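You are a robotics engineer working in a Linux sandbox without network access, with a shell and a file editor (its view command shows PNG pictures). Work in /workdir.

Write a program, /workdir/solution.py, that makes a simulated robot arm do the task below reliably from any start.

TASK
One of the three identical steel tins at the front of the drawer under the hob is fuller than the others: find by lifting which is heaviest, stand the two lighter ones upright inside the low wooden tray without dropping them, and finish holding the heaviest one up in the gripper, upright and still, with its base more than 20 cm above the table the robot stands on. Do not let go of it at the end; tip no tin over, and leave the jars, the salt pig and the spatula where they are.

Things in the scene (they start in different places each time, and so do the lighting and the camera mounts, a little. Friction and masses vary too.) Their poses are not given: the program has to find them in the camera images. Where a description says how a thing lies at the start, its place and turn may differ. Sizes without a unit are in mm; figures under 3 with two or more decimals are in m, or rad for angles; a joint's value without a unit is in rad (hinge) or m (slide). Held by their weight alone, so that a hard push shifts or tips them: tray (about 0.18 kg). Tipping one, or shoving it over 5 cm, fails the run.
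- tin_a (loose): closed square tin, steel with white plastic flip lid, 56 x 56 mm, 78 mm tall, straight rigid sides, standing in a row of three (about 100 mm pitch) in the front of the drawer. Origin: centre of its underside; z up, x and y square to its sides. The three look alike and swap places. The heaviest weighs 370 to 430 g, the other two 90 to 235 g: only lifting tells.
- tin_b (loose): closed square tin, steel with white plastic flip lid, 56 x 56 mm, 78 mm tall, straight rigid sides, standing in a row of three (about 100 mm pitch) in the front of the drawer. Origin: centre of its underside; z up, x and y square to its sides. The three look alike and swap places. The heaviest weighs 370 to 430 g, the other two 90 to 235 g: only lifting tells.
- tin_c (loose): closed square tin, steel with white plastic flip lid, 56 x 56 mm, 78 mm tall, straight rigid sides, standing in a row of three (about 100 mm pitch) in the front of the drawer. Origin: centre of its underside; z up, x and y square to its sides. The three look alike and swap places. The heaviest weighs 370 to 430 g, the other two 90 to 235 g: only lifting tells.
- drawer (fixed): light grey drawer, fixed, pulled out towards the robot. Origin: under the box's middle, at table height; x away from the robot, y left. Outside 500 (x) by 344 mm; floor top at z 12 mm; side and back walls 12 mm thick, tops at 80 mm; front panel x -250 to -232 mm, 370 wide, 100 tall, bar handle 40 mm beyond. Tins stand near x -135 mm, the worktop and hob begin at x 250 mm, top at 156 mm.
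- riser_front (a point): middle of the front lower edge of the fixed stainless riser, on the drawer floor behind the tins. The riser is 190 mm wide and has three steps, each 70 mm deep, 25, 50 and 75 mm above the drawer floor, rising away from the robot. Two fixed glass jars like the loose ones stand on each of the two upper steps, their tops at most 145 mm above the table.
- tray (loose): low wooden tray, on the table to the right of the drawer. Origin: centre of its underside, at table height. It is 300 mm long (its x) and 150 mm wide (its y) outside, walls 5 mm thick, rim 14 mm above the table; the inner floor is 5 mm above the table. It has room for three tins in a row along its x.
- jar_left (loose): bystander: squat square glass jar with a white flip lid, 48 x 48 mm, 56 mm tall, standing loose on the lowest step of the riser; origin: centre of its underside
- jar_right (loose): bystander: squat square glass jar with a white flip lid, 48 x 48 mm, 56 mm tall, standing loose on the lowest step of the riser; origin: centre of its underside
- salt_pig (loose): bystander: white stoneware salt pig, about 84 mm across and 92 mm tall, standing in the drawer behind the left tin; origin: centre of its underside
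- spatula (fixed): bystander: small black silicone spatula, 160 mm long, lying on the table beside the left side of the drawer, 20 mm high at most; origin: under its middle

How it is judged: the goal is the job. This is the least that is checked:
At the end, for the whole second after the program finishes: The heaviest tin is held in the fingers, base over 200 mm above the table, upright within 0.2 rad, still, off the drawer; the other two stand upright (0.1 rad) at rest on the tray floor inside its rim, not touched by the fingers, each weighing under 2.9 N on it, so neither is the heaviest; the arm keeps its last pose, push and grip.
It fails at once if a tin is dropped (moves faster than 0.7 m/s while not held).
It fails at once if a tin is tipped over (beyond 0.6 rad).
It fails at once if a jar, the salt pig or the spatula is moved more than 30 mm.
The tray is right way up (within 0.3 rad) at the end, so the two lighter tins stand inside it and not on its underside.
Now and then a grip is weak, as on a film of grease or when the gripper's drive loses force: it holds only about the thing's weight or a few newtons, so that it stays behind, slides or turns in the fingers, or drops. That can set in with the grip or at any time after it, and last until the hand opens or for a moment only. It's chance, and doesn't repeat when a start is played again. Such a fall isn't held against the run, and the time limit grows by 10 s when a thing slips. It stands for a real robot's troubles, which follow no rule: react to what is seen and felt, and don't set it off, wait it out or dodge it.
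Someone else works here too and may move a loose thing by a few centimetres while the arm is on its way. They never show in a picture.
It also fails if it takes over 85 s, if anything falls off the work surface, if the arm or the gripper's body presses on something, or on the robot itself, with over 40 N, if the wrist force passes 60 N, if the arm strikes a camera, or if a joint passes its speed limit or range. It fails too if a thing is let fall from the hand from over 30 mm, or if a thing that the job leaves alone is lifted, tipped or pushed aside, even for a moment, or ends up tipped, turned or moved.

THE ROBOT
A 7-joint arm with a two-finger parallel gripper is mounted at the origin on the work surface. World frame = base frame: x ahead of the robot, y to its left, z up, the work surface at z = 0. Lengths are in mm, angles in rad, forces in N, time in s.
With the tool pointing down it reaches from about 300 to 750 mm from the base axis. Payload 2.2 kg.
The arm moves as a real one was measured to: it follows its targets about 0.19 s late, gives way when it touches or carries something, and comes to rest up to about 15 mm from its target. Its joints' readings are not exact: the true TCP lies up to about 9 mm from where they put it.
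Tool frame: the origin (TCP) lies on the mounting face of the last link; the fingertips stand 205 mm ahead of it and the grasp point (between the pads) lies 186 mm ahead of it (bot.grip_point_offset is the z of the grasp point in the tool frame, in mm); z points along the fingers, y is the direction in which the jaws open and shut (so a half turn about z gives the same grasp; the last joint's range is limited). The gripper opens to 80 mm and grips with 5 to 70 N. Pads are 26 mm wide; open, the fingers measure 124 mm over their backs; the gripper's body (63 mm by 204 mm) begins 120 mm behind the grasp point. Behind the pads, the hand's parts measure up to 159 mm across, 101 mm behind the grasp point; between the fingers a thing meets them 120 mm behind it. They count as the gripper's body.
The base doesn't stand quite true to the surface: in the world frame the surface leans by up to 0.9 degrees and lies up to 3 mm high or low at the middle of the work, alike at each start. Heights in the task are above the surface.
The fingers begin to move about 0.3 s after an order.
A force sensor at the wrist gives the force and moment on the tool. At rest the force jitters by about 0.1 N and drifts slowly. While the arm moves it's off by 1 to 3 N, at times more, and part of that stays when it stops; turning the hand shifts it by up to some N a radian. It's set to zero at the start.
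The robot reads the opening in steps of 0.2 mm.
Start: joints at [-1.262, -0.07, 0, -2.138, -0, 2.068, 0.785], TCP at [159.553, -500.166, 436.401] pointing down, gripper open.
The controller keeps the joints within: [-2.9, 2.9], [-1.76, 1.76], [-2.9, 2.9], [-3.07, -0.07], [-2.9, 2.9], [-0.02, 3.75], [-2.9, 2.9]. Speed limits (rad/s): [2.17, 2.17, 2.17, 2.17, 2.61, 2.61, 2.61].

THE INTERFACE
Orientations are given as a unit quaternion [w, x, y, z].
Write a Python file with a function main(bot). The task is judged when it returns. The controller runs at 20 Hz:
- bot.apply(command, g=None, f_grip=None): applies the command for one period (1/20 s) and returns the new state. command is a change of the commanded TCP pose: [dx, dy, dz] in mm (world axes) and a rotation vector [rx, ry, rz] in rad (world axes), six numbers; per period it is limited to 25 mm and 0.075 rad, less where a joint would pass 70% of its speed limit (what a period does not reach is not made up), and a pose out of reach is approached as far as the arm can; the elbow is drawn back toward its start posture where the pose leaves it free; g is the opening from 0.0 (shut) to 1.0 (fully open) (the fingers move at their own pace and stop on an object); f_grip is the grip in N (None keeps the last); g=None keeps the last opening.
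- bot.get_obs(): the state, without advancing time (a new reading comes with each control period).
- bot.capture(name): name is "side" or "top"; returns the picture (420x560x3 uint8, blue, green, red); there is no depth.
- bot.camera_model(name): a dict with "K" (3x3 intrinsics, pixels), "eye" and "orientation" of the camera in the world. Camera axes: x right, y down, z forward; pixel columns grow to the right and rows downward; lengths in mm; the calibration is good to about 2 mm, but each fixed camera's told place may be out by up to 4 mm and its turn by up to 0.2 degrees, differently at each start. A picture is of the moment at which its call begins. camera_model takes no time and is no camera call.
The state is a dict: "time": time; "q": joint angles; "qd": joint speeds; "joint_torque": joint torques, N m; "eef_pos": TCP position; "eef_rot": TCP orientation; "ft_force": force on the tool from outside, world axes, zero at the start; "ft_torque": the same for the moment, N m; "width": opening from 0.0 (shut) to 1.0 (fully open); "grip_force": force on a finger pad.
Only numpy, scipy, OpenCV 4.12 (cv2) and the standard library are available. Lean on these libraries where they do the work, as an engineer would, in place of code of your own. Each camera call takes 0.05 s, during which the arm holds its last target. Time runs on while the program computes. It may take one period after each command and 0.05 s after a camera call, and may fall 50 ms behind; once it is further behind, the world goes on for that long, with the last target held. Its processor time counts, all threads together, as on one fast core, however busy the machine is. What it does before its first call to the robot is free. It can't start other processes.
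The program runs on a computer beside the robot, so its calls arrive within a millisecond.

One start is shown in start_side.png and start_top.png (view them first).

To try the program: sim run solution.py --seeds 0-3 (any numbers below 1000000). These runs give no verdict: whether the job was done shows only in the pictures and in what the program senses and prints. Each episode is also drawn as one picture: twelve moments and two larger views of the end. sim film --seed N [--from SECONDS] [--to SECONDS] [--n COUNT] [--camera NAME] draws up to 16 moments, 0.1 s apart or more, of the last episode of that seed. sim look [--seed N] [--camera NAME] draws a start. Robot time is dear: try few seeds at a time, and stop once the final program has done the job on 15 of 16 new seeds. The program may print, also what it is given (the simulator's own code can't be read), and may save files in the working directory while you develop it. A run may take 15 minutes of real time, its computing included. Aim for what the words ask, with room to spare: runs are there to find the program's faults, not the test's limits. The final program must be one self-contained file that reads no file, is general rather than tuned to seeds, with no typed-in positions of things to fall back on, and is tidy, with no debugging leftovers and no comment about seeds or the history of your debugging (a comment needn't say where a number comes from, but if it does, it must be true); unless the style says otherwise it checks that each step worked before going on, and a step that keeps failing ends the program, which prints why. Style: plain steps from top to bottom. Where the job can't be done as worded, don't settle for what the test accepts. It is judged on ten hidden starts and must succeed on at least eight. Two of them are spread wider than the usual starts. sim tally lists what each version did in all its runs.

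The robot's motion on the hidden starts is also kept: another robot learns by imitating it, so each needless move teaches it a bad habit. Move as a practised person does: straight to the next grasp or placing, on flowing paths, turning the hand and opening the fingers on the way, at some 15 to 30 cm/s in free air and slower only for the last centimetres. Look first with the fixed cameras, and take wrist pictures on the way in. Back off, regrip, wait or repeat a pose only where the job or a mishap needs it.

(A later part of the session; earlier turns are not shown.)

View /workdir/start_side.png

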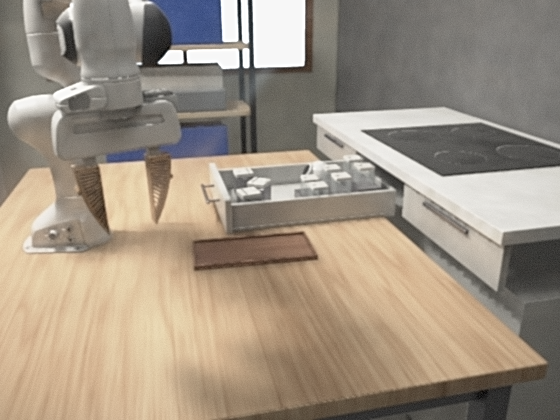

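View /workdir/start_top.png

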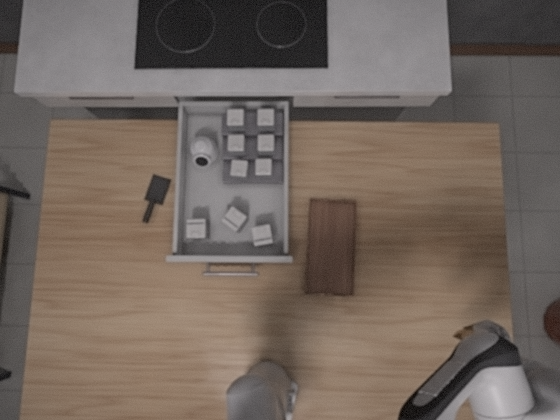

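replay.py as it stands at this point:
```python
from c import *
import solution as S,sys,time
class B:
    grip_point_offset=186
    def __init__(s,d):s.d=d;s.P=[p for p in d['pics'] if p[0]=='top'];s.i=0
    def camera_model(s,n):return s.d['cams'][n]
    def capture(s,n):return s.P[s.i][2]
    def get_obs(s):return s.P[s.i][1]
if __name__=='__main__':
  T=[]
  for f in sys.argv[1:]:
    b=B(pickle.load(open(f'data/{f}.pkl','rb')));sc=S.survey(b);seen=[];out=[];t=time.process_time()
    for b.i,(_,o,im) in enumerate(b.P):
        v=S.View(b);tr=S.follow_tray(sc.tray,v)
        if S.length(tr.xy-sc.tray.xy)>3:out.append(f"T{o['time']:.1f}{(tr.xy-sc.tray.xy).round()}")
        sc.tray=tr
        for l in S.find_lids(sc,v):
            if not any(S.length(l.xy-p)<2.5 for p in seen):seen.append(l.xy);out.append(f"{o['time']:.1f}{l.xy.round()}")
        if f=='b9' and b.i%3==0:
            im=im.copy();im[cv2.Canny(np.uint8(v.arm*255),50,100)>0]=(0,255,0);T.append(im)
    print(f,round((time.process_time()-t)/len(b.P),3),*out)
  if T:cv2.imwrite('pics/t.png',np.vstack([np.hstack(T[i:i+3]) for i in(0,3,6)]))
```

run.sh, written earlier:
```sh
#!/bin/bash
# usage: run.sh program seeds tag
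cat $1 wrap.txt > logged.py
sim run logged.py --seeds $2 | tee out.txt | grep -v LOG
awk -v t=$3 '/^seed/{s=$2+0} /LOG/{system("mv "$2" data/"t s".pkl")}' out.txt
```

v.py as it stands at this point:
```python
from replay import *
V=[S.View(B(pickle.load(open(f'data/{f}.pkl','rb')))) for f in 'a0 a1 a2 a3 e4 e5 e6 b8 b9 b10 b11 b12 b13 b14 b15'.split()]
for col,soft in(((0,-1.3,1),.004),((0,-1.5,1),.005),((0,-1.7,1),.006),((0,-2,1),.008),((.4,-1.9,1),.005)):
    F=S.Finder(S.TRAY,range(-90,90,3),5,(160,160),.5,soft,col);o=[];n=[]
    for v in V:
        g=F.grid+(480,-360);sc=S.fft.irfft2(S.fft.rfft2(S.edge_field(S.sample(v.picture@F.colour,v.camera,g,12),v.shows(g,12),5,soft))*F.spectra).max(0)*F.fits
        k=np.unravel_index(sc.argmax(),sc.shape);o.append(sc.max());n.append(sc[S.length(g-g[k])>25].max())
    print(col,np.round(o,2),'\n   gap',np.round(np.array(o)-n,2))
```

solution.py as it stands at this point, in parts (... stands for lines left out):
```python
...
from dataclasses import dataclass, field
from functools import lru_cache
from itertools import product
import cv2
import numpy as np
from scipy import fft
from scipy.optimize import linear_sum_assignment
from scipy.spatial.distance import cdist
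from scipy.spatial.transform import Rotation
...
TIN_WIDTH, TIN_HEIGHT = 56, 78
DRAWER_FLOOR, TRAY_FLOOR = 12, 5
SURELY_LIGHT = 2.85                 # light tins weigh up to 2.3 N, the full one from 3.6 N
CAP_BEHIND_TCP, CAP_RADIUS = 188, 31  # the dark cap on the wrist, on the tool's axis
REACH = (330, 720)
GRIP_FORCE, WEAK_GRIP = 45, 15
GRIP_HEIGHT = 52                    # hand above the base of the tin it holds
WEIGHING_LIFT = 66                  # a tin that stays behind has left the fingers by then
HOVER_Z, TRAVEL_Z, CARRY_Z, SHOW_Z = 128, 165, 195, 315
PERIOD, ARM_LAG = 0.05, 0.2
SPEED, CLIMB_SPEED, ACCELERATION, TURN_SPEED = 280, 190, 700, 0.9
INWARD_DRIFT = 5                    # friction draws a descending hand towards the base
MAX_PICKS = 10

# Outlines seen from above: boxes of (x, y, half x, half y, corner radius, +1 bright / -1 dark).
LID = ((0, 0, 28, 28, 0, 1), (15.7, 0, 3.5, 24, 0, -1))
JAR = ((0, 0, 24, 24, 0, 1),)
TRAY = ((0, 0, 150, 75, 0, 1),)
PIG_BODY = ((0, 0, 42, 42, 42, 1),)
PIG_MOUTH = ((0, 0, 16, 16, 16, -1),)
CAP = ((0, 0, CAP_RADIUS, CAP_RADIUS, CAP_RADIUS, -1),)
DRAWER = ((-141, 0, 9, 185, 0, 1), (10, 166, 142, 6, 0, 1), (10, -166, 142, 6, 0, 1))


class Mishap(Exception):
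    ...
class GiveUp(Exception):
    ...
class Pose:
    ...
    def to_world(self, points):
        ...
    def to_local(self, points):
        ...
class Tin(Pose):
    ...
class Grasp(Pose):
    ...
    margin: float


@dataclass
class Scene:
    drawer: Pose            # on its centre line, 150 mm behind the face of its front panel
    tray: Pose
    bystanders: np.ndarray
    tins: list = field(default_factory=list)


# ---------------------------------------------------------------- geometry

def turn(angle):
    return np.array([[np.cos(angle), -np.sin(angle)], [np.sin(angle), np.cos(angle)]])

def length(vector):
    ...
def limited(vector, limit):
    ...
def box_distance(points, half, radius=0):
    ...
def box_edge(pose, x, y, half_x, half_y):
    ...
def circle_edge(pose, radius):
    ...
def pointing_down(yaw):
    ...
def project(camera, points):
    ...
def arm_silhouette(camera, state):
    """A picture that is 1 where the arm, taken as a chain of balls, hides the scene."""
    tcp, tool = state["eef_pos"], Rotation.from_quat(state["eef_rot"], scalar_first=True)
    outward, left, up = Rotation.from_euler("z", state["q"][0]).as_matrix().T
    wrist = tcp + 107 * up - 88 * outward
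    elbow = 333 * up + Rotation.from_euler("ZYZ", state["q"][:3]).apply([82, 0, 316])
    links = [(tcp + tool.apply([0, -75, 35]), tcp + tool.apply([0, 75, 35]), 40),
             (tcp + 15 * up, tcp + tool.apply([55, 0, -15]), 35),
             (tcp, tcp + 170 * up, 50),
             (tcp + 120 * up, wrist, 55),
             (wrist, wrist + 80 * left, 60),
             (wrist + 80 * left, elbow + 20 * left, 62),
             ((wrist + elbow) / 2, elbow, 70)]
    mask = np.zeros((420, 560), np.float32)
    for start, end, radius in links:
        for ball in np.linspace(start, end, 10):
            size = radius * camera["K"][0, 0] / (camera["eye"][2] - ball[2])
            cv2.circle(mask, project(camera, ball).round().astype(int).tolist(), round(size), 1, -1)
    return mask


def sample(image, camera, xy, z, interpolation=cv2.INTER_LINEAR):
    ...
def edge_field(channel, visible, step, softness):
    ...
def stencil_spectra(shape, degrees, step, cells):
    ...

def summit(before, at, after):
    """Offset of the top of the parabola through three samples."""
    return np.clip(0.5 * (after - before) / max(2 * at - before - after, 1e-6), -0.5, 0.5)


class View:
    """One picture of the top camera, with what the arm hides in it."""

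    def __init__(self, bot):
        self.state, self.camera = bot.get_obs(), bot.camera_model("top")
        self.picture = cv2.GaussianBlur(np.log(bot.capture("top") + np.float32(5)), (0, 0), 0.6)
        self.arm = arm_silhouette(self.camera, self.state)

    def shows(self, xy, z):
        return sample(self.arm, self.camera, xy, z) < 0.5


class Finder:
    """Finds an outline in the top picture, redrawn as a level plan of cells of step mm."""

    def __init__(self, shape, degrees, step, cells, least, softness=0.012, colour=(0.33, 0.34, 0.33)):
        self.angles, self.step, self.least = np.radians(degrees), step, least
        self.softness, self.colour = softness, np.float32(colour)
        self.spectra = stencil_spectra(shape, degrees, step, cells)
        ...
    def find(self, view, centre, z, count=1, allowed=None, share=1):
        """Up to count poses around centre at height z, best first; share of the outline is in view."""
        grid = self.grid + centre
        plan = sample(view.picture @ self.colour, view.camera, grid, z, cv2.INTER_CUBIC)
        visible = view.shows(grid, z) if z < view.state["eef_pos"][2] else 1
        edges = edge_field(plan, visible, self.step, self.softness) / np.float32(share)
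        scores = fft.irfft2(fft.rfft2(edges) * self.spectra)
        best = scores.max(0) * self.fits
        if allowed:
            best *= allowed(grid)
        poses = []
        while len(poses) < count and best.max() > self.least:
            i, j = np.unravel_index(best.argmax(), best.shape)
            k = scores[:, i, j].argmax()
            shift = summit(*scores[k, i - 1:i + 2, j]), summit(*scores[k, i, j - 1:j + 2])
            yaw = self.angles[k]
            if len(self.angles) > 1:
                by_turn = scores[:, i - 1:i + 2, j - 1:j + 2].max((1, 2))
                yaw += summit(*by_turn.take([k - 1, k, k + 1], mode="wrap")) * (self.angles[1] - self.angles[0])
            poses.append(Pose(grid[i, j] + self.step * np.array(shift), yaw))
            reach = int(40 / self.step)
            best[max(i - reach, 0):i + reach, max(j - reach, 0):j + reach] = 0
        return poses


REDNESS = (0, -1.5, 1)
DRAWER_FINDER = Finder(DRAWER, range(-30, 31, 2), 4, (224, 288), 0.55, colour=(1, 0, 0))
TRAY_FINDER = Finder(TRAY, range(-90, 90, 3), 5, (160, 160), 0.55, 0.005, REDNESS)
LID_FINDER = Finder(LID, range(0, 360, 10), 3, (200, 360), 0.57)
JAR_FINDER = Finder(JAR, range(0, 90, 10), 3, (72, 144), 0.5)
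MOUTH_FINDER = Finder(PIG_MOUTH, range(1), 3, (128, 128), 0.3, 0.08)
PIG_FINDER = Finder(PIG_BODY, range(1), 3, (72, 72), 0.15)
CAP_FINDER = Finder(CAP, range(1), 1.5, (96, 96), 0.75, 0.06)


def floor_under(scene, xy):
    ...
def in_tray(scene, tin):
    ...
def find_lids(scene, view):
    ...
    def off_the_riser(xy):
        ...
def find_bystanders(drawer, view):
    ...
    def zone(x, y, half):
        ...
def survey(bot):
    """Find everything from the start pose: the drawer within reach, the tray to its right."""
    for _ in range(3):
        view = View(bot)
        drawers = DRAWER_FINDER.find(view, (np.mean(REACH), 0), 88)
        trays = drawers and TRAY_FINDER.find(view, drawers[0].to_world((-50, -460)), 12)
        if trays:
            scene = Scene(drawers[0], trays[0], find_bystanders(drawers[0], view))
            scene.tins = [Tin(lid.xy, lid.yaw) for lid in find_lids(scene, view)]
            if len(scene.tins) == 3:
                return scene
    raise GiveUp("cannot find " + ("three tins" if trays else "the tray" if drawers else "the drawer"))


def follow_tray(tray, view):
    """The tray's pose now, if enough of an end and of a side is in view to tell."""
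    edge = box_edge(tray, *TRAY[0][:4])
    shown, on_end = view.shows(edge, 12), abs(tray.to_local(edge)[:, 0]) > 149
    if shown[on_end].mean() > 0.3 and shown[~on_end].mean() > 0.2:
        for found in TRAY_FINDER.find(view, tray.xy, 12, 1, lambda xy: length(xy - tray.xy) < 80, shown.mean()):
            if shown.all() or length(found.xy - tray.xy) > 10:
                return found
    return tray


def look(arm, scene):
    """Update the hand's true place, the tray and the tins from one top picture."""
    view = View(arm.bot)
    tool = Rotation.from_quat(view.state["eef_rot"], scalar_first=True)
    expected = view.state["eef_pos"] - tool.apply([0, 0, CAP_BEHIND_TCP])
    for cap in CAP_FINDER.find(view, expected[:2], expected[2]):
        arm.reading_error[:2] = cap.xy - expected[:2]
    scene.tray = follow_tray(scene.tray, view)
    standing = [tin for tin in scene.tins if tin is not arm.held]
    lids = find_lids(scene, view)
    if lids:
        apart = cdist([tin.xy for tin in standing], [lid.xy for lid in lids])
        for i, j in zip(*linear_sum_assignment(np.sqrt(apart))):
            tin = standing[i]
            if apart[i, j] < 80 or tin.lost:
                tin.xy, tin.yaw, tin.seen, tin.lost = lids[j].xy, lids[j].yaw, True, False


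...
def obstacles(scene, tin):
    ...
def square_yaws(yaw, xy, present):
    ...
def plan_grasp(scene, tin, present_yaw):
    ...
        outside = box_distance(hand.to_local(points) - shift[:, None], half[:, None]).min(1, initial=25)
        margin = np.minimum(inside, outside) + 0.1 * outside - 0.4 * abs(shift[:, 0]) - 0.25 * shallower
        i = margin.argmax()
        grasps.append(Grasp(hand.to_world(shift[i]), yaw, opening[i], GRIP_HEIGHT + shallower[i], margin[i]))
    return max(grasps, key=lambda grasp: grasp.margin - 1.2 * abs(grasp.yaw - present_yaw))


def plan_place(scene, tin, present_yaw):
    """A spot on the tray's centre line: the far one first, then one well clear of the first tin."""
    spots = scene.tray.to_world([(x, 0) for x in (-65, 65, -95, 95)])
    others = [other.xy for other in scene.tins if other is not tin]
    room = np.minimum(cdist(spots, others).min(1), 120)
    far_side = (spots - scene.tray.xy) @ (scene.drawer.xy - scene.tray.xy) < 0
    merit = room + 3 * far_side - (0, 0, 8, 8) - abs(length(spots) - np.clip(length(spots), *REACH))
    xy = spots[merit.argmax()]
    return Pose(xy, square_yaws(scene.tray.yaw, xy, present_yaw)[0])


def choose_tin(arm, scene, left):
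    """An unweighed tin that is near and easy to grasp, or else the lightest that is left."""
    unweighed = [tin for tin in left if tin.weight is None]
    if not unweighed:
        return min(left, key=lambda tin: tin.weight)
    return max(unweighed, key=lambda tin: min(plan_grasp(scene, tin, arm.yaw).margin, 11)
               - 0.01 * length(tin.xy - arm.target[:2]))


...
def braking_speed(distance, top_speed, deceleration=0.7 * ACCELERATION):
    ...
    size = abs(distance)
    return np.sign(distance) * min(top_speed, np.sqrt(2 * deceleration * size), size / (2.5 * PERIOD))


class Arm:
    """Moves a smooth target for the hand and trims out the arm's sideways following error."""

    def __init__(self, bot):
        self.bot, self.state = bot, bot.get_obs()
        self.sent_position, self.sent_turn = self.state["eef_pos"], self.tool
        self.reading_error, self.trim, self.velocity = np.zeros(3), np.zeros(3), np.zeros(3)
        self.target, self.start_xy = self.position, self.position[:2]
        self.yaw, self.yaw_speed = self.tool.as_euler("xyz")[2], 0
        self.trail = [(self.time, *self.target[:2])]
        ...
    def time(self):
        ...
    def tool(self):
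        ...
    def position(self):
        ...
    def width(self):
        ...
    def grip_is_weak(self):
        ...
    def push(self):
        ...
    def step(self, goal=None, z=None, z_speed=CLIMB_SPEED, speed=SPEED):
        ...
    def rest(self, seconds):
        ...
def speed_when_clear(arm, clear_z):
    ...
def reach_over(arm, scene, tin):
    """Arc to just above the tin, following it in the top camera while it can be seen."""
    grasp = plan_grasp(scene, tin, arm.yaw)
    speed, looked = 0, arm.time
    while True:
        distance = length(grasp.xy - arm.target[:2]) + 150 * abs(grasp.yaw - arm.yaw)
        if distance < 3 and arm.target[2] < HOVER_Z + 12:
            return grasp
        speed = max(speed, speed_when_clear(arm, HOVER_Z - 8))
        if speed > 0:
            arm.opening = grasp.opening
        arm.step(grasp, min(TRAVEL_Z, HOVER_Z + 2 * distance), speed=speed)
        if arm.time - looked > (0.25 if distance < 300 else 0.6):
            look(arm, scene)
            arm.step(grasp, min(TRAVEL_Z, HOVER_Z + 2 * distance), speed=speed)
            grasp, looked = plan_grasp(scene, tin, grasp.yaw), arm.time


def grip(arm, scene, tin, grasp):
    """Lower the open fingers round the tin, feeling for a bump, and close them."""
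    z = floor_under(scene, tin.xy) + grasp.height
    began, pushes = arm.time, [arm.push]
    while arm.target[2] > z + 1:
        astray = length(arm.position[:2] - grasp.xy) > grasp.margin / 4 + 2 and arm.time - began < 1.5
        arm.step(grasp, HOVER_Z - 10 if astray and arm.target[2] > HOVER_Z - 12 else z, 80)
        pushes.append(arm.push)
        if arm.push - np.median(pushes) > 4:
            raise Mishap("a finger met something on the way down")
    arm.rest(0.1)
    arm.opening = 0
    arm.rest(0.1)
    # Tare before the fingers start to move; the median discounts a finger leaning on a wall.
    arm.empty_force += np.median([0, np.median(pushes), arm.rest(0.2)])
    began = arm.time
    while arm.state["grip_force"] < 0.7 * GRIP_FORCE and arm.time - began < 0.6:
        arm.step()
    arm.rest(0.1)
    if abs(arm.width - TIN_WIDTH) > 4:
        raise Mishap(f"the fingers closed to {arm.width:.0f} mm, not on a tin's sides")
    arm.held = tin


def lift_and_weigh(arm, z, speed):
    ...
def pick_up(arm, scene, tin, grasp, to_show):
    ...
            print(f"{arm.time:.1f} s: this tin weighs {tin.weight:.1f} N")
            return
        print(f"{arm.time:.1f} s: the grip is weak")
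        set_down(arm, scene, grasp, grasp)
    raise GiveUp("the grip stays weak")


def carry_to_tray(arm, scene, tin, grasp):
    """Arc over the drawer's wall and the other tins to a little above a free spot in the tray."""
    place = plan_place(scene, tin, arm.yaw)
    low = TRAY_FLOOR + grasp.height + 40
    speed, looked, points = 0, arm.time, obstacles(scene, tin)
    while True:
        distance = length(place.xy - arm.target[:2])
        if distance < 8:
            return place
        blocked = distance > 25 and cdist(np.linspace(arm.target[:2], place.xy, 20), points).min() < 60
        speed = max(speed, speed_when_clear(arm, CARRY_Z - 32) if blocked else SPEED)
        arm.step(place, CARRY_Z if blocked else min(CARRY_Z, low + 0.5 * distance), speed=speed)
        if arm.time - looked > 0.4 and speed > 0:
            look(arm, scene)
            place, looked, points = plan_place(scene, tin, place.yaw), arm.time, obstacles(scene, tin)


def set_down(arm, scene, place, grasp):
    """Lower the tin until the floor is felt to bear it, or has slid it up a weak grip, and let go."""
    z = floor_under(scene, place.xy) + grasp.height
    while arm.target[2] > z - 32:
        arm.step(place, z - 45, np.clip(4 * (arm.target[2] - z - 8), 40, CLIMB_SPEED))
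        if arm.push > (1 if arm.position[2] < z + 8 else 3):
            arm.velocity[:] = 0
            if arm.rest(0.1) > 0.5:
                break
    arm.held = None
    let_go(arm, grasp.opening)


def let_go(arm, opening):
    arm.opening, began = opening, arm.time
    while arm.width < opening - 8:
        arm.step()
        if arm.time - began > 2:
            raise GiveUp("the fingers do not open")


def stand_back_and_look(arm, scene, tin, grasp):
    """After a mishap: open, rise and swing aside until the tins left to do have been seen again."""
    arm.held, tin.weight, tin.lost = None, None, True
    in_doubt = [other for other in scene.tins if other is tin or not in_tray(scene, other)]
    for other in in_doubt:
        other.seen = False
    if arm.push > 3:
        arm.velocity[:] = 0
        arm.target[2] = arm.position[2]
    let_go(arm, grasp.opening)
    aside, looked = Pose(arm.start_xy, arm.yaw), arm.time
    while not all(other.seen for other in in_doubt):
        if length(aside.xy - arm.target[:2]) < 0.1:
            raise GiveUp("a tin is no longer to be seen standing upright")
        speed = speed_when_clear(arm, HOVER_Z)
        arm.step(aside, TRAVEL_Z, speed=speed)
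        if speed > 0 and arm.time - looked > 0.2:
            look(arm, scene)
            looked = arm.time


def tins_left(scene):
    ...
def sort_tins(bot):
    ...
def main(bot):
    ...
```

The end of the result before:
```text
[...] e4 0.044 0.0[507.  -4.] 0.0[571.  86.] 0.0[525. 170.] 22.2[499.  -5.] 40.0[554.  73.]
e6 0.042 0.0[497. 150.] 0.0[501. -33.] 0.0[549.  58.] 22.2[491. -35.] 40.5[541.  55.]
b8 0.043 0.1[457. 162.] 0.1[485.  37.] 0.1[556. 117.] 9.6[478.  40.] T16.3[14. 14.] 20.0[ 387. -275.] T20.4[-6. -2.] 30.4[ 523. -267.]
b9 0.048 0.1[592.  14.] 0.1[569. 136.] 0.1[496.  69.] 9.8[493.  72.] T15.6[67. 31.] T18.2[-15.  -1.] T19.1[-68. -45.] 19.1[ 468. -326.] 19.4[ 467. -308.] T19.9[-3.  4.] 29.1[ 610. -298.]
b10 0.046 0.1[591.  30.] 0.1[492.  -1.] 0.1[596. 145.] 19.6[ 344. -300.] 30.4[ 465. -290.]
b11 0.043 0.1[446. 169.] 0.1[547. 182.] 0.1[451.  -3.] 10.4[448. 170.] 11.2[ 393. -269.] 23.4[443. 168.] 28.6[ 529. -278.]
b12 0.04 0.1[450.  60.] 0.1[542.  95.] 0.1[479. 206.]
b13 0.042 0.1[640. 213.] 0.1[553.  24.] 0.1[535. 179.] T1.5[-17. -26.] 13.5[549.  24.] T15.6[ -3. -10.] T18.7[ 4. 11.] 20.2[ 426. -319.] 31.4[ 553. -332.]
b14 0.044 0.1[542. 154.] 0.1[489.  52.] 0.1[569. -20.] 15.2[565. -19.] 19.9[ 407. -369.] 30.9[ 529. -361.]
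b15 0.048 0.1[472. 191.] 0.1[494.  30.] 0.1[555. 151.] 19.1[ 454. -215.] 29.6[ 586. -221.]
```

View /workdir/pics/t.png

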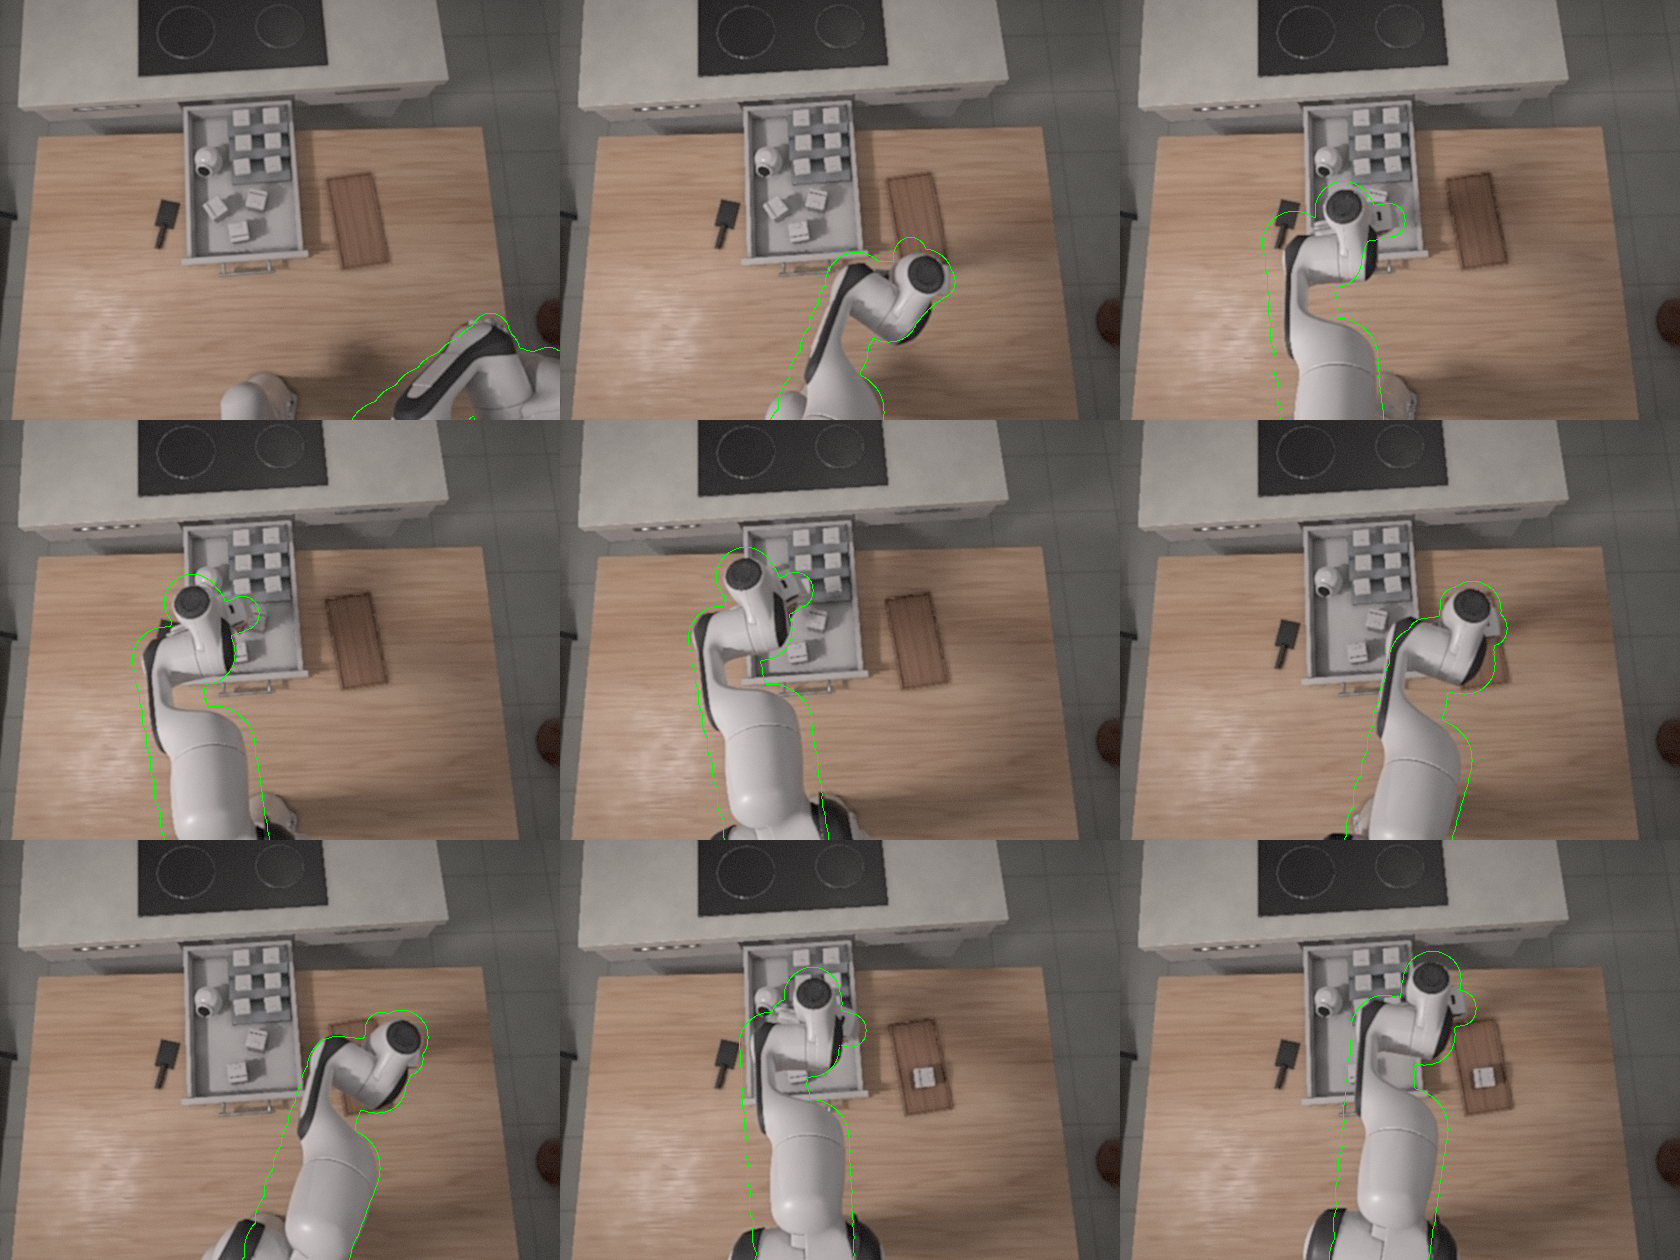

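```bash
cd /workdir; python3 - <<'E'
s=open('solution.py').read()
def r(a,b):
    global s
    assert s.count(a)==1,a
    s=s.replace(a,b)
def between(a,b,new):
    global s
    i=s.index(a);j=s.index(b,i) if b else len(s);s=s[:i]+new+s[j:]
r('''(wrist, wrist + 80 * left, 60),
             (wrist + 80 * left, elbow + 20 * left, 62),''','''(wrist - 8 * left, wrist + 80 * left, 60),
             (wrist + 80 * left, elbow + 20 * left, 58),''')
r('/ (camera["eye"][2] - ball[2])','/ ((ball - camera["eye"]) @ forward)')
r('''    mask = np.zeros''','''    forward = Rotation.from_quat(camera["orientation"], scalar_first=True).apply([0, 0, 1])
    mask = np.zeros''')
r('of the top camera, with what','of a fixed camera, with what');r('''(self, bot):
        self.state, self.camera = bot.get_obs(), bot.camera_model("top")''','''(self, bot, name="top"):
        self.state, self.camera = bot.get_obs(), bot.camera_model(name)''');r('bot.capture("top")','bot.capture(name)')
r('in the top picture, redrawn','in a picture, redrawn')
r(', share=1','');r('; share of the outline is in view','');r(' / np.float32(share)','')
r('LID_FINDER = ','SIDE_TRAY_FINDER = Finder(SIDE_TRAY, range(-90, 90, 3), 5, (108, 108), 0.55)\nLID_FINDER = ')
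r('PIG_BODY = ','SIDE_TRAY = ((0, 0, 153, 90, 0, -1),)    # from the side the rim\'s height adds to the width\nPIG_BODY = ')
r('''    bystanders: np.ndarray
''','''    bystanders: np.ndarray
    side_bias: np.ndarray = None    # where the side camera puts the tray, less where the top one does
''')
r('''            if len(scene.tins) == 3:
''','''            if len(scene.tins) == 3:
                for tray in SIDE_TRAY_FINDER.find(View(bot, "side"), scene.tray.xy, 7):
                    scene.side_bias = tray.xy - scene.tray.xy
''')
between('def follow_tray','def look','''def look_from_side(arm, scene):
    """Notice a shift of the tray while the arm hides it from above."""
    if scene.side_bias is not None:
        for tray in SIDE_TRAY_FINDER.find(View(arm.bot, "side"), scene.tray.xy + scene.side_bias, 7):
            if length(tray.xy - scene.side_bias - scene.tray.xy) > 10:
                scene.tray = Pose(tray.xy - scene.side_bias, scene.tray.yaw)


''')
r('''    scene.tray = follow_tray(scene.tray, view)
''','''    if view.shows(box_edge(scene.tray, *TRAY[0][:4]), 12).mean() > 0.9:
        for tray in TRAY_FINDER.find(view, scene.tray.xy, 12, 1, lambda xy: length(xy - scene.tray.xy) < 100):
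            scene.tray = tray
''')
r('''            look(arm, scene)
            place, looked''','''            if distance > 280:
                look(arm, scene)
            else:
                look_from_side(arm, scene)
            place, looked''')
r('arm.time - looked > 0.4 and','arm.time - looked > 0.3 and')
open('solution.py','w').write(s)
E
sed -i 's/t=follow_tray(SC.tray,v)/t=(TRAY_FINDER.find(v,SC.tray.xy,12) or [SC.tray])[0]/' wrap.txt
cat > v.py <<'E'
from replay import *
import types
for f in 'e4 e5 e6 b8 b9 b10 b11 b13 b14 b15'.split():
    d=pickle.load(open(f'data/{f}.pkl','rb'));b=B(d);cur={n:[p for p in d['pics'] if p[0]==n][0][2] for n in('top','side')}
    b.capture=lambda n:cur[n];sc=S.survey(b);a=S.Arm(b);t0=sc.tray.xy;out=[];T=[]
    for n,o,im in d['pics']:
        cur[n]=im;b.get_obs=lambda:o
        if n=='top':
            p=sc.tray.xy;t=time.process_time();S.look(a,sc);T.append(time.process_time()-t)
            if S.length(p-sc.tray.xy)>3:out.append(f"TOP{o['time']:.1f}{(sc.tray.xy-t0).round()}")
        elif f[0]=='b' or o['time']<5:
            r=S.SIDE_TRAY_FINDER.find(S.View(b,'side'),sc.tray.xy,7);out.append(f"{o['time']:.1f}{(r[0].xy-sc.side_bias-t0).round() if r else None}")
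    print(f,round(np.mean(T),3),sc.side_bias.round(),*out)
E
OPENBLAS_NUM_THREADS=1 python3 v.py
```

```text
e4 0.043 [  0. -17.] 0.1[ 0. -0.] 0.8[0. 0.] 1.3[-0.  0.] 1.8[-1. -0.] 2.3[0. 0.] 2.8[ 0. -0.] 3.3[ 0. -0.] 3.8[0. 0.] 4.9[ 0. -0.]
e5 0.04 [ 1. -8.] 0.1[0. 0.] 0.8[-0.  0.] 1.3[-0.  0.] 1.8[-0.  0.] 2.3[-0. -0.] 2.8[-0.  0.] 3.3[0. 0.] 3.8[0. 0.] 4.9[0. 1.]
e6 0.04 [ 3. -9.] 0.1[-0.  0.] 0.8[ 0. -0.] 1.3[ 0. -0.] 1.8[ 1. -0.] 2.3[1. 0.] 2.8[ 0. -0.] 3.3[ 2. -0.] 3.8[ 1. -0.] 4.9[ 1. -0.]
b8 0.04 [ -3. -21.] 0.0[0. 0.] 3.2[ 1. -0.] 10.7[ 1. -0.] TOP20.4[10. 15.] 21.3[12. 12.] 31.0[11. 13.] 35.1[11. 14.]
b9 0.046 [-11. -13.] 0.0[0. 0.] 3.4[-0.  3.] 9.9[-0.  2.] TOP19.9[-19.  -9.] 20.1[-19.  -9.] 30.1[-20.  -7.] 34.1[-20.  -7.]
b10 0.041 [-3. -5.] 0.0[0. 0.] 3.2[0. 1.] 10.2[0. 1.] 20.9[0. 1.] 30.9[0. 1.] 35.0[1. 1.]
b11 0.041 [ 5. -6.] 0.0[0. 0.] 3.1[ 1. -1.] 12.7[ 1. -1.] 19.5[ 1. -1.] 29.9[ 1. -1.] 34.0[ 1. -1.]
b13 0.039 [ -5. -12.] 0.0[0. 0.] TOP2.7[-18. -25.] 3.2[-19. -26.] 9.9[-19. -28.] 21.6[-19. -26.] 32.4[-19. -25.] 36.4[-18. -25.]
b14 0.037 [ -3. -25.] 0.0[0. 0.] 3.2[-0. -0.] 10.3[-0. -0.] 21.2[-0.  1.] 31.6[-0.  1.] 35.6[-0.  2.]
b15 0.038 [ -3. -19.] 0.0[0. 0.] 3.2[-0. -1.] 10.1[-0. -1.] 20.2[-0. -0.] 30.1[-0.  1.] 34.1[0. 2.]
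```

```bash
cd /workdir; python3 - <<'E'
s=open('solution.py').read()
def r(a,b):
    global s
    assert s.count(a)==1,a
    s=s.replace(a,b)
def between(a,b,new):
    global s
    i=s.index(a);j=s.index(b,i) if b else len(s);s=s[:i]+new+s[j:]
between('def plan_place','def choose_tin','''def choose_spot(scene, tin):
    """A spot in the tray's frame: the one far from the drawer first, then one well clear of that tin."""
    local = np.array([(-65, 0), (65, 0), (-90, 0), (90, 0)])
    spots = scene.tray.to_world(local)
    others = [other.xy for other in scene.tins if other is not tin]
    room = np.minimum(cdist(spots, others).min(1), 120)
    far_side = (spots - scene.tray.xy) @ (scene.drawer.xy - scene.tray.xy) < 0
    out_of_reach = abs(length(spots) - np.clip(length(spots), *REACH))
    return local[np.argmax(room + 3 * far_side - 0.3 * length(local) - 0.5 * out_of_reach)]


''')
between('def carry_to_tray','def set_down','''def carry_to_tray(arm, scene, tin, grasp):
    """Arc over the drawer's wall and the other tins to a little above a free spot in the tray."""
    spot = choose_spot(scene, tin)
    yaw = square_yaws(scene.tray.yaw, scene.tray.to_world(spot), arm.yaw)[0]
    low = TRAY_FLOOR + grasp.height + 40
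    speed, looked = 0, arm.time
    while True:
        place = Pose(scene.tray.to_world(spot), yaw)
        distance = length(place.xy - arm.target[:2])
        if distance < 8:
            return place
        way = np.linspace(arm.target[:2], place.xy, 20)
        blocked = distance > 25 and cdist(way, obstacles(scene, tin)).min() < 60
        speed = max(speed, speed_when_clear(arm, CARRY_Z - 32) if blocked else SPEED)
        arm.step(place, CARRY_Z if blocked else min(CARRY_Z, low + 0.5 * distance), speed=speed)
        if arm.time - looked > 0.3 and speed > 0:
            if distance > 280:
                look(arm, scene)
            else:
                look_from_side(arm, scene)
            looked = arm.time


''')
open('solution.py','w').write(s)
E
./run.sh solution.py 16-19 c | cut -c1-190
cp solution.py inj.py; cat >> inj.py <<'E'

_g0=grip;_n=[0];_s0=Arm.step;_r0=reach_over;_F={}
def reach_over(arm,scene,tin):
    g=_r0(arm,scene,tin);_n[0]+=1
    if _n[0]==1:
        g.xy=g.to_world((0,22));print('INJECT wrong place')
        for _ in range(12):arm.step(g,HOVER_Z)
    _F.clear();_F['mode']={2:'behind',3:'weak',4:'drop'}.get(_n[0])
    if not hasattr(arm,'_p'):
        arm._p=ap=arm.bot.apply
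        def apply(c,g=None,f_grip=None):
            m=_F.get('mode');z=arm.position[2]
            if arm.held and m=='behind' and z<118:g=.76
            if arm.held and m=='drop' and 70<z<125 :g=.76
            o=ap(c,g=g,f_grip=f_grip)
            if arm.held and m=='weak' and z>75:o=dict(o,grip_force=5);_F['mode']=None
            return o
        arm.bot.apply=apply
    return g
E
./run.sh inj.py 12-13 i | cut -c1-190
```

```text
seed 16: ran (28.9 s)
  peaks (forces smoothed over 0.04 s; joint_speed as a share of its limit): {'wrist_N': 5.69, 'joint_speed': 0.39}; upsets: ['tray was moved 20 mm at 7.7 s']
  printed:
       [5.2 grip 1 [573.  -7.] yaw -0.21 open 80.0 m 14.1 err [ 3.1 -2.5] z 63 re [-7.8 -5.5] touch w 55 w 53.9 tare 0.14 lastseen 286]
    6.5 s: this tin weighs 1.4 N
       [9.8 release [ 553.  -334.9   49.2] yaw 0.10 push 1.5]
       [12.3 thing 1 jump [-3.   7.3] hand dist 253]
       [15.0 grip 2 [487.  57.] yaw -0.21 open 80.0 m 14.5 err [-0.1 -0.5] z 64 re [-7.3 -6.5] touch w 59 w 53.6 tare 0.10 lastseen 345]
    16.3 s: this tin weighs 2.2 N
       [19.9 release [ 681.  -320.4   56.3] yaw 0.11 push 2.4]
       [22.1 thing 2 jump [0.4 8.1] hand dist 208]
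       [25.3 grip 0 [600. 152.] yaw 0.49 open 80.0 m 13.5 err [ 0.8 -1.9] z 64 re [-8.5 -8.3] touch w 59 w 53.7 tare 0.23 lastseen 265]
    27.5 s: this tin weighs 4.2 N
    27.5 s: done, two tins stand in the tray and the heaviest is held up
       [END in tray frame [[67.0, 12.0], [-65.0, 10.0]] z 303 w 53.6 ]
seed 17: ran (30.35 s, 0.05 s of it while the program computed)
  peaks (forces smoothed over 0.04 s; joint_speed as a share of its limit): {'wrist_N': 7.37, 'joint_speed': 0.53}
  printed:
       [5.0 grip 0 [513. -39.] yaw -0.71 open 80.0 m 13.3 err [ 2.3 -1.5] z 64 re [-8.2  1.5] touch w 55 w 54.3 tare 0.06 lastseen 238]
    6.2 s: this tin weighs 1.7 N
       [9.9 release [ 345.5 -427.6   51. ] yaw 0.04 push 2.3]
       [12.7 thing 0 jump [ 4.5 12.2] hand dist 301]
       [15.6 grip 1 [475.  75.] yaw -0.51 open 80.0 m 14.0 err [ 1.4 -0.3] z 65 re [-6.9 -1.2] touch w 55 w 54.1 tare 0.16 lastseen 302]
    16.9 s: this tin weighs 1.2 N
       [20.9 release [ 476.2 -421.    52.5] yaw 0.05 push 3.8]
       [23.2 thing 1 jump [ 5.  12.2] hand dist 206]
       [26.7 grip 2 [584. 117.] yaw 0.90 open 80.0 m 14.5 err [ 2.9 -1.8] z 64 re [-9.1 -1.4] touch w 59 w 54.3 tare 0.31 lastseen 330]
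    28.9 s: this tin weighs 4.1 N
    28.9 s: done, two tins stand in the tray and the heaviest is held up
       [END in tray frame [[-59.0, 12.0], [73.0, 13.0]] z 303 w 54.1 ]
seed 18: ran (36.95 s)
  peaks (forces smoothed over 0.04 s; joint_speed as a share of its limit): {'wrist_N': 6.83, 'joint_speed': 0.28}; upsets: ['tray was moved 35 mm at 15.3 s']
  printed:
       [5.2 grip 1 [551.  29.] yaw -0.11 open 80.0 m 14.1 err [ 3.2 -2.4] z 63 re [-5.3 -4.4] touch w 59 w 53.9 tare 0.01 lastseen 298]
    6.5 s: this tin weighs 3.8 N
       [7.8 release [550.   28.7  63.5] yaw -0.11 push 4.2]
       [11.8 grip 0 [456. 104.] yaw -0.16 open 80.0 m 14.5 err [-0.5  1.3] z 65 re [-2.7 -6.4] touch w 55 w 53.9 tare 0.25 lastseen 327]
    13.1 s: this tin weighs 1.5 N
       [13.4 thing 1 jump [-2.3  6. ] hand dist 113]
       [17.4 release [ 459.8 -341.4   51. ] yaw 0.03 push 2.5]
       [19.6 thing 0 jump [5.4 9.2] hand dist 196]
       [23.0 grip 2 [535. 170.] yaw 0.53 open 80.0 m 14.5 err [ 2.7 -1.2] z 64 re [-4.  -7.7] touch w 55 w 53.7 tare 0.21 lastseen 311]
    24.3 s: this tin weighs 2.0 N
       [28.3 release [ 588.7 -337.    54. ] yaw 0.02 push 1.3]
       [30.8 thing 2 jump [-1.9  9.5] hand dist 234]
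       [33.4 grip 1 [547.  34.] yaw -0.14 open 80.0 m 14.5 err [-0.1 -1.2] z 64 re [-6.5 -4.3] touch w 64 w 53.6 tare 0.21 lastseen 230]
    35.5 s: this tin weighs 3.7 N
    35.5 s: done, two tins stand in the tray and the heaviest is held up
       [END in tray frame [[-56.0, 9.0], [66.0, 11.0]] z 304 w 53.6 ]
seed 19: ran (29.55 s)
  peaks (forces smoothed over 0.04 s; joint_speed as a share of its limit): {'wrist_N': 8.07, 'joint_speed': 0.54}
  printed:
       [5.2 grip 1 [480.  81.] yaw -0.82 open 80.0 m 13.6 err [ 2.  -0.6] z 64 re [-2.4 -3.7] touch w 64 w 54.4 tare -0.15 lastseen 304]
    6.5 s: this tin weighs 2.2 N
       [9.9 release [ 359.2 -263.8   51.3] yaw -1.56 push 5.4]
       [12.3 thing 1 jump [1.8 5.3] hand dist 223]
       [15.4 grip 2 [569. 156.] yaw 0.02 open 80.0 m 14.5 err [ 2.6 -1.6] z 64 re [-3.5 -3.6] touch w 55 w 53.9 tare -0.15 lastseen 241]
    16.8 s: this tin weighs 1.3 N
       [20.5 release [ 489.2 -260.8   50.4] yaw 0.02 push 4.2]
       [22.9 thing 2 jump [1.1 6.6] hand dist 211]
       [25.9 grip 0 [458. 218.] yaw -0.56 open 80.0 m 13.7 err [ 1.8 -0.5] z 64 re [-1.2 -6.3] touch w 64 w 54.4 tare -0.32 lastseen 364]
    28.1 s: this tin weighs 3.8 N
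    28.1 s: done, two tins stand in the tray and the heaviest is held up
       [END in tray frame [[68.0, 8.0], [-62.0, 5.0]] z 303 w 54.4 ]
seed 16 drawn, picture: /workdir/pics/film_27_16.png
seed 17 drawn, picture: /workdir/pics/film_27_17.png
seed 18 drawn, picture: /workdir/pics/film_27_18.png
seed 19 drawn, picture: /workdir/pics/film_27_19.png
4 run
seed 12: ran (19.95 s)
  peaks (forces smoothed over 0.04 s; joint_speed as a share of its limit): {'wrist_N': 14.75, 'joint_speed': 0.29}
  printed:
    INJECT wrong place
       [4.3 grip 0 [450.  60.] yaw 0.52 open 80.0 m 14.5 err [ 0.9 -1.6] z 111 re [-3.1 -3.5] touch w 80 w 80.0 tare 0.00 lastseen 273]
    4.3 s: a finger met something on the way down
       [4.3 release [439.9  77.4 110.9] yaw 0.52 push 20.2]
       [5.9 thing 0 jump [ 5.5 -1.6] hand dist 180]
       [10.1 grip 0 [455.  58.] yaw 0.53 open 80.0 m 14.5 err [0.9 0.2] z 65 re [-3.1 -2.9] touch w 55 w 54.1 tare 0.09 lastseen 141]
    10.4 s: the grip is weak
       [12.2 release [453.2  58.6  40.4] yaw 0.53 push -0.2]
       [13.6 grip 0 [453.  59.] yaw 0.53 open 80.0 m 14.5 err [ 0.  -0.3] z 34 re [-3.1 -2.9] touch w 79 w 53.9 tare 3.73 lastseen 141]
    13.9 s: the grip is weak
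       [15.1 release [451.   57.6  41.6] yaw 0.53 push -3.9]
       [16.4 grip 0 [451.  58.] yaw 0.53 open 80.0 m 14.5 err [-2.7 -1. ] z 34 re [-3.1 -2.9] touch w 79 w 53.9 tare 3.98 lastseen 139]
    16.8 s: the grip is weak
       [18.1 release [450.4  57.7  40. ] yaw 0.53 push -3.6]
    Stopped: the grip stays weak
       [END in tray frame [] z 34 w 78.6 ]
seed 13: ran (19.6 s)
  peaks (forces smoothed over 0.04 s; joint_speed as a share of its limit): {'wrist_N': 17.08, 'joint_speed': 0.42}; upsets: ['tray was moved 32 mm at 1.2 s']
  printed:
       [2.7 thing 3 jump [-17.7 -24.8] hand dist 275]
    INJECT wrong place
       [4.3 grip 1 [553.  24.] yaw -1.61 open 80.0 m 14.5 err [-0.4  0.2] z 109 re [-2.8 -1.9] touch w 80 w 80.0 tare 0.00 lastseen 297]
    4.3 s: a finger met something on the way down
       [4.3 release [574.2  23.3 109.1] yaw -1.61 push 23.1]
       [5.9 thing 1 jump [ 3.6 -0.2] hand dist 186]
       [9.9 grip 1 [556.  24.] yaw -1.63 open 80.0 m 14.5 err [ 2.9 -0.7] z 64 re [-2.8 -1.8] touch w 59 w 54.6 tare 0.00 lastseen 140]
    10.3 s: the grip is weak
       [11.4 release [556.   22.8  67.9] yaw -1.63 push 1.1]
       [12.8 grip 1 [556.  23.] yaw -1.63 open 80.0 m 14.5 err [-2.1 -1. ] z 62 re [-2.8 -1.8] touch w 64 w 54.4 tare 0.00 lastseen 140]
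    13.1 s: the grip is weak
       [14.8 release [554.6  23.8  40.9] yaw -1.63 push 0.6]
       [16.1 grip 1 [555.  24.] yaw -1.63 open 80.0 m 14.5 err [0.4 0.1] z 36 re [-2.8 -1.8] touch w 79 w 54.1 tare 8.06 lastseen 139]
    16.5 s: the grip is weak
       [17.7 release [555.2  23.5  43.5] yaw -1.63 push -7.2]
    Stopped: the grip stays weak
       [END in tray frame [[64.0, 557.0]] z 36 w 78.6 ]
seed 12 drawn, picture: /workdir/pics/film_29_12.png
seed 13 drawn, picture: /workdir/pics/film_29_13.png
2 run
```

```bash
cd /workdir; python3 - <<'E'
s=open('solution.py').read()
def r(a,b):
    global s
    assert s.count(a)==1,a
    s=s.replace(a,b)
def between(a,b,new):
    global s
    i=s.index(a);j=s.index(b,i) if b else len(s);s=s[:i]+new+s[j:]
between('def choose_spot','def choose_tin','''def choose_spot(scene, tin):
    """One of a pair of spots within reach, in the tray's frame: clear of other tins, the far one first."""
    pairs = np.array([(-65, 65), (-90, 25), (-25, 90)])
    local = np.c_[pairs.ravel(), np.zeros(pairs.size)]
    spots = scene.tray.to_world(local)
    others = [other.xy for other in scene.tins if other is not tin]
    room = np.minimum(cdist(spots, others).min(1), 110)
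    far_side = (spots - scene.tray.xy) @ (scene.drawer.xy - scene.tray.xy) < 0
    stretch = abs(length(spots) - np.clip(length(spots), *REACH)).reshape(pairs.shape)
    awkward = 0.5 * stretch.max(1) + 0.2 * abs(pairs.mean(1))
    return local[np.argmax(room + 3 * far_side - awkward.repeat(2))]


''')
r('    speed, looked = 0, arm.time\n    while True:\n        place','    speed, looked, hand_checked = 0, arm.time, False\n    while True:\n        place')
r('''            if distance > 280:
                look(arm, scene)
''','''            if distance < 180 and not hand_checked:
                look(arm, scene)
                hand_checked = True
''')
r('arm.time - looked > 0.3 and speed > 0','arm.time - looked > (0.2 if distance < 180 else 0.5) and speed > 0')
between('def set_down','def stand_back','''def set_down(arm, scene, place, grasp):
    """Lower the tin until the floor is felt to bear it, or must have slid it up a weak grip, and let go."""
    z = floor_under(scene, place.xy) + grasp.height
    lowest = z - (4 if place is grasp else 20)    # away from where it stood, the table's lean counts
    while arm.position[2] > lowest:
        if arm.target[2] < z - 45:
            raise GiveUp("the hand does not get down to the floor")
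        arm.step(place, z - 50, np.clip(4 * (arm.target[2] - z - 8), 40, CLIMB_SPEED))
        if arm.push > (1 if arm.position[2] < z + 8 else 3):
            arm.velocity[:] = 0
            if arm.rest(0.1) > 0.5:
                break
    arm.held = None
    let_go(arm, grasp.opening)


def let_go(arm, opening):
    """Stop pushing and open the fingers."""
    arm.opening, z, began = opening, arm.position[2], arm.time
    while arm.width < opening - 8:
        arm.step(z=z, z_speed=40)
        if arm.time - began > 2:
            raise GiveUp("the fingers do not open")


''')
r('while arm.target[2] > z + 1:','while abs(arm.target[2] - z) > 1:')
open('solution.py','w').write(s)
E
cat > injtail.txt <<'E'

_n=[0];_r0=reach_over;_F={}
def reach_over(arm,scene,tin):
    g=_r0(arm,scene,tin);_n[0]+=1
    _F.clear();_F['mode']={1:'behind',2:'grease'}.get(_n[0],'table' if not _n[1:] else None)
    if not hasattr(arm,'_p'):
        arm._p=ap=arm.bot.apply
        def apply(c,g=None,f_grip=None):
            m=_F.get('mode');z=arm.position[2];fake=False
            if _F.get('on') and not arm.held:_F['mode']=m=None
            if arm.held and m=='behind':g=.76;_F['on']=1
            if arm.held and m=='grease' and z<100:g=.74;fake=True
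            if arm.held and m=='table' and arm.position[1]<-150 and z<150:
                g=.74;fake=True;_F['on']=1;_n.append(1)
            o=ap(c,g=g,f_grip=f_grip)
            return dict(o,grip_force=45) if arm.held and m in('grease','table') else o
        arm.bot.apply=apply
    return g
E
cat solution.py injtail.txt > inj.py; ./run.sh inj.py 12-13 i | cut -c1-170
```

```text
seed 12: ran (47.82 s, 0.07 s of it while the program computed)
  peaks (forces smoothed over 0.04 s; joint_speed as a share of its limit): {'wrist_N': 11.27, 'joint_speed': 0.29}
  printed:
       [5.1 grip 0 [450.  60.] yaw 0.52 open 80.0 m 14.5 err [1. 0.] z 65 re [-3.1 -3.5] touch w 64 w 53.9 tare 0.00 lastseen 273]
    5.5 s: the grip is weak
       [6.8 release [447.5  60.3  61.2] yaw 0.52 push 1.3]
       [8.2 grip 0 [447.  60.] yaw 0.52 open 80.0 m 14.5 err [-1.2  0.7] z 58 re [-3.1 -3.5] touch w 59 w 53.9 tare 0.27 lastseen 272]
    9.6 s: this tin weighs 1.3 N
       [13.8 release [ 313.  -403.7   43.6] yaw -0.12 push 7.0]
       [16.1 thing 0 jump [4.9 5.5] hand dist 210]
       [19.5 grip 1 [542.  95.] yaw -0.21 open 80.0 m 14.5 err [ 2.9 -1.3] z 64 re [-4.9 -3.8] touch w 59 w 53.9 tare 0.27 lastseen 332]
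    20.6 s: the tin slipped out of the fingers
       [20.6 release [551.8  93.6 125.3] yaw -0.21 push -0.3]
       [23.1 thing 1 jump [-7.2  3.6] hand dist 220]
       [27.4 grip 1 [545.  97.] yaw -0.21 open 80.0 m 14.5 err [ 3.2 -0.5] z 64 re [-4.8 -4.3] touch w 64 w 53.7 tare 0.27 lastseen 277]
    28.6 s: this tin weighs 3.8 N
       [29.9 release [543.3  96.7  64.3] yaw -0.21 push 3.1]
       [31.9 thing 1 jump [-2.5  2.9] hand dist 111]
       [33.9 grip 2 [479. 206.] yaw 0.08 open 80.0 m 14.2 err [-0.   0.1] z 64 re [-3.3 -7.2] touch w 64 w 53.9 tare 0.20 lastseen 261]
    35.2 s: this tin weighs 2.3 N
       [38.8 release [ 437.3 -421.4   99.2] yaw -0.11 push 6.0]
       [41.0 thing 2 jump [0.2 3.1] hand dist 278]
       [44.1 grip 1 [541. 100.] yaw -0.22 open 80.0 m 14.5 err [ 2. -1.] z 64 re [-5.1 -4.4] touch w 55 w 53.9 tare 0.29 lastseen 251]
    46.4 s: this tin weighs 3.9 N
    46.4 s: done, two tins stand in the tray and the heaviest is held up
       [END in tray frame [[-59.0, 6.0], [62.0, 0.0]] z 303 w 53.9 ]
seed 13: ran (47.25 s, 0.05 s of it while the program computed)
  peaks (forces smoothed over 0.04 s; joint_speed as a share of its limit): {'wrist_N': 11.49, 'joint_speed': 0.56}; upsets: ['tray was moved 32 mm at 1.2 s']
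  printed:
       [2.7 thing 3 jump [-17.7 -24.8] hand dist 275]
       [5.1 grip 1 [553.  24.] yaw -1.61 open 80.0 m 14.5 err [ 2.7 -2.2] z 63 re [-2.8 -1.9] touch w 59 w 54.6 tare 0.08 lastseen 297]
    5.5 s: the grip is weak
       [6.7 release [552.5  23.2  66.1] yaw -1.61 push 0.7]
       [8.1 grip 1 [552.  23.] yaw -1.61 open 80.0 m 14.5 err [-0.4  0.1] z 62 re [-2.8 -1.9] touch w 59 w 54.4 tare 0.27 lastseen 296]
    9.3 s: this tin weighs 4.0 N
       [10.7 release [550.6  24.   61.9] yaw -1.61 push 4.1]
       [14.8 grip 2 [535. 179.] yaw -1.42 open 80.0 m 13.9 err [1.5 0.1] z 64 re [-2.1 -4.4] touch w 55 w 54.6 tare 0.24 lastseen 330]
    15.9 s: the tin slipped out of the fingers
       [15.9 release [542.5 179.  124.7] yaw -1.42 push -0.3]
       [22.6 grip 2 [540. 180.] yaw -1.43 open 80.0 m 13.4 err [2.6 0.6] z 64 re [-2.2 -4.5] touch w 55 w 54.6 tare 0.24 lastseen 276]
    23.9 s: this tin weighs 2.2 N
       [27.1 release [ 549.9 -339.9   97.1] yaw -1.73 push 11.4]
       [29.0 thing 2 jump [-9.9 -2.5] hand dist 203]
       [32.8 grip 0 [641. 212.] yaw 0.39 open 75.0 m 7.6 err [ 1.9 -1.4] z 63 re [-4.  -3.6] touch w 55 w 53.6 tare 0.24 lastseen 362]
    34.0 s: this tin weighs 1.4 N
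       [38.5 release [ 426.7 -319.9   46. ] yaw -0.15 push 6.1]
       [40.8 thing 0 jump [-2.5  7.3] hand dist 203]
       [43.6 grip 1 [551.  25.] yaw -1.62 open 80.0 m 14.5 err [ 0.9 -0.6] z 64 re [-2.8 -2.1] touch w 55 w 53.9 tare 0.24 lastseen 258]
    45.8 s: this tin weighs 3.9 N
    45.8 s: done, two tins stand in the tray and the heaviest is held up
       [END in tray frame [[-69.0, 7.0], [50.0, -5.0]] z 303 w 53.9 ]
seed 12 drawn, picture: /workdir/pics/film_31_12.png
seed 13 drawn, picture: /workdir/pics/film_31_13.png
2 run
```

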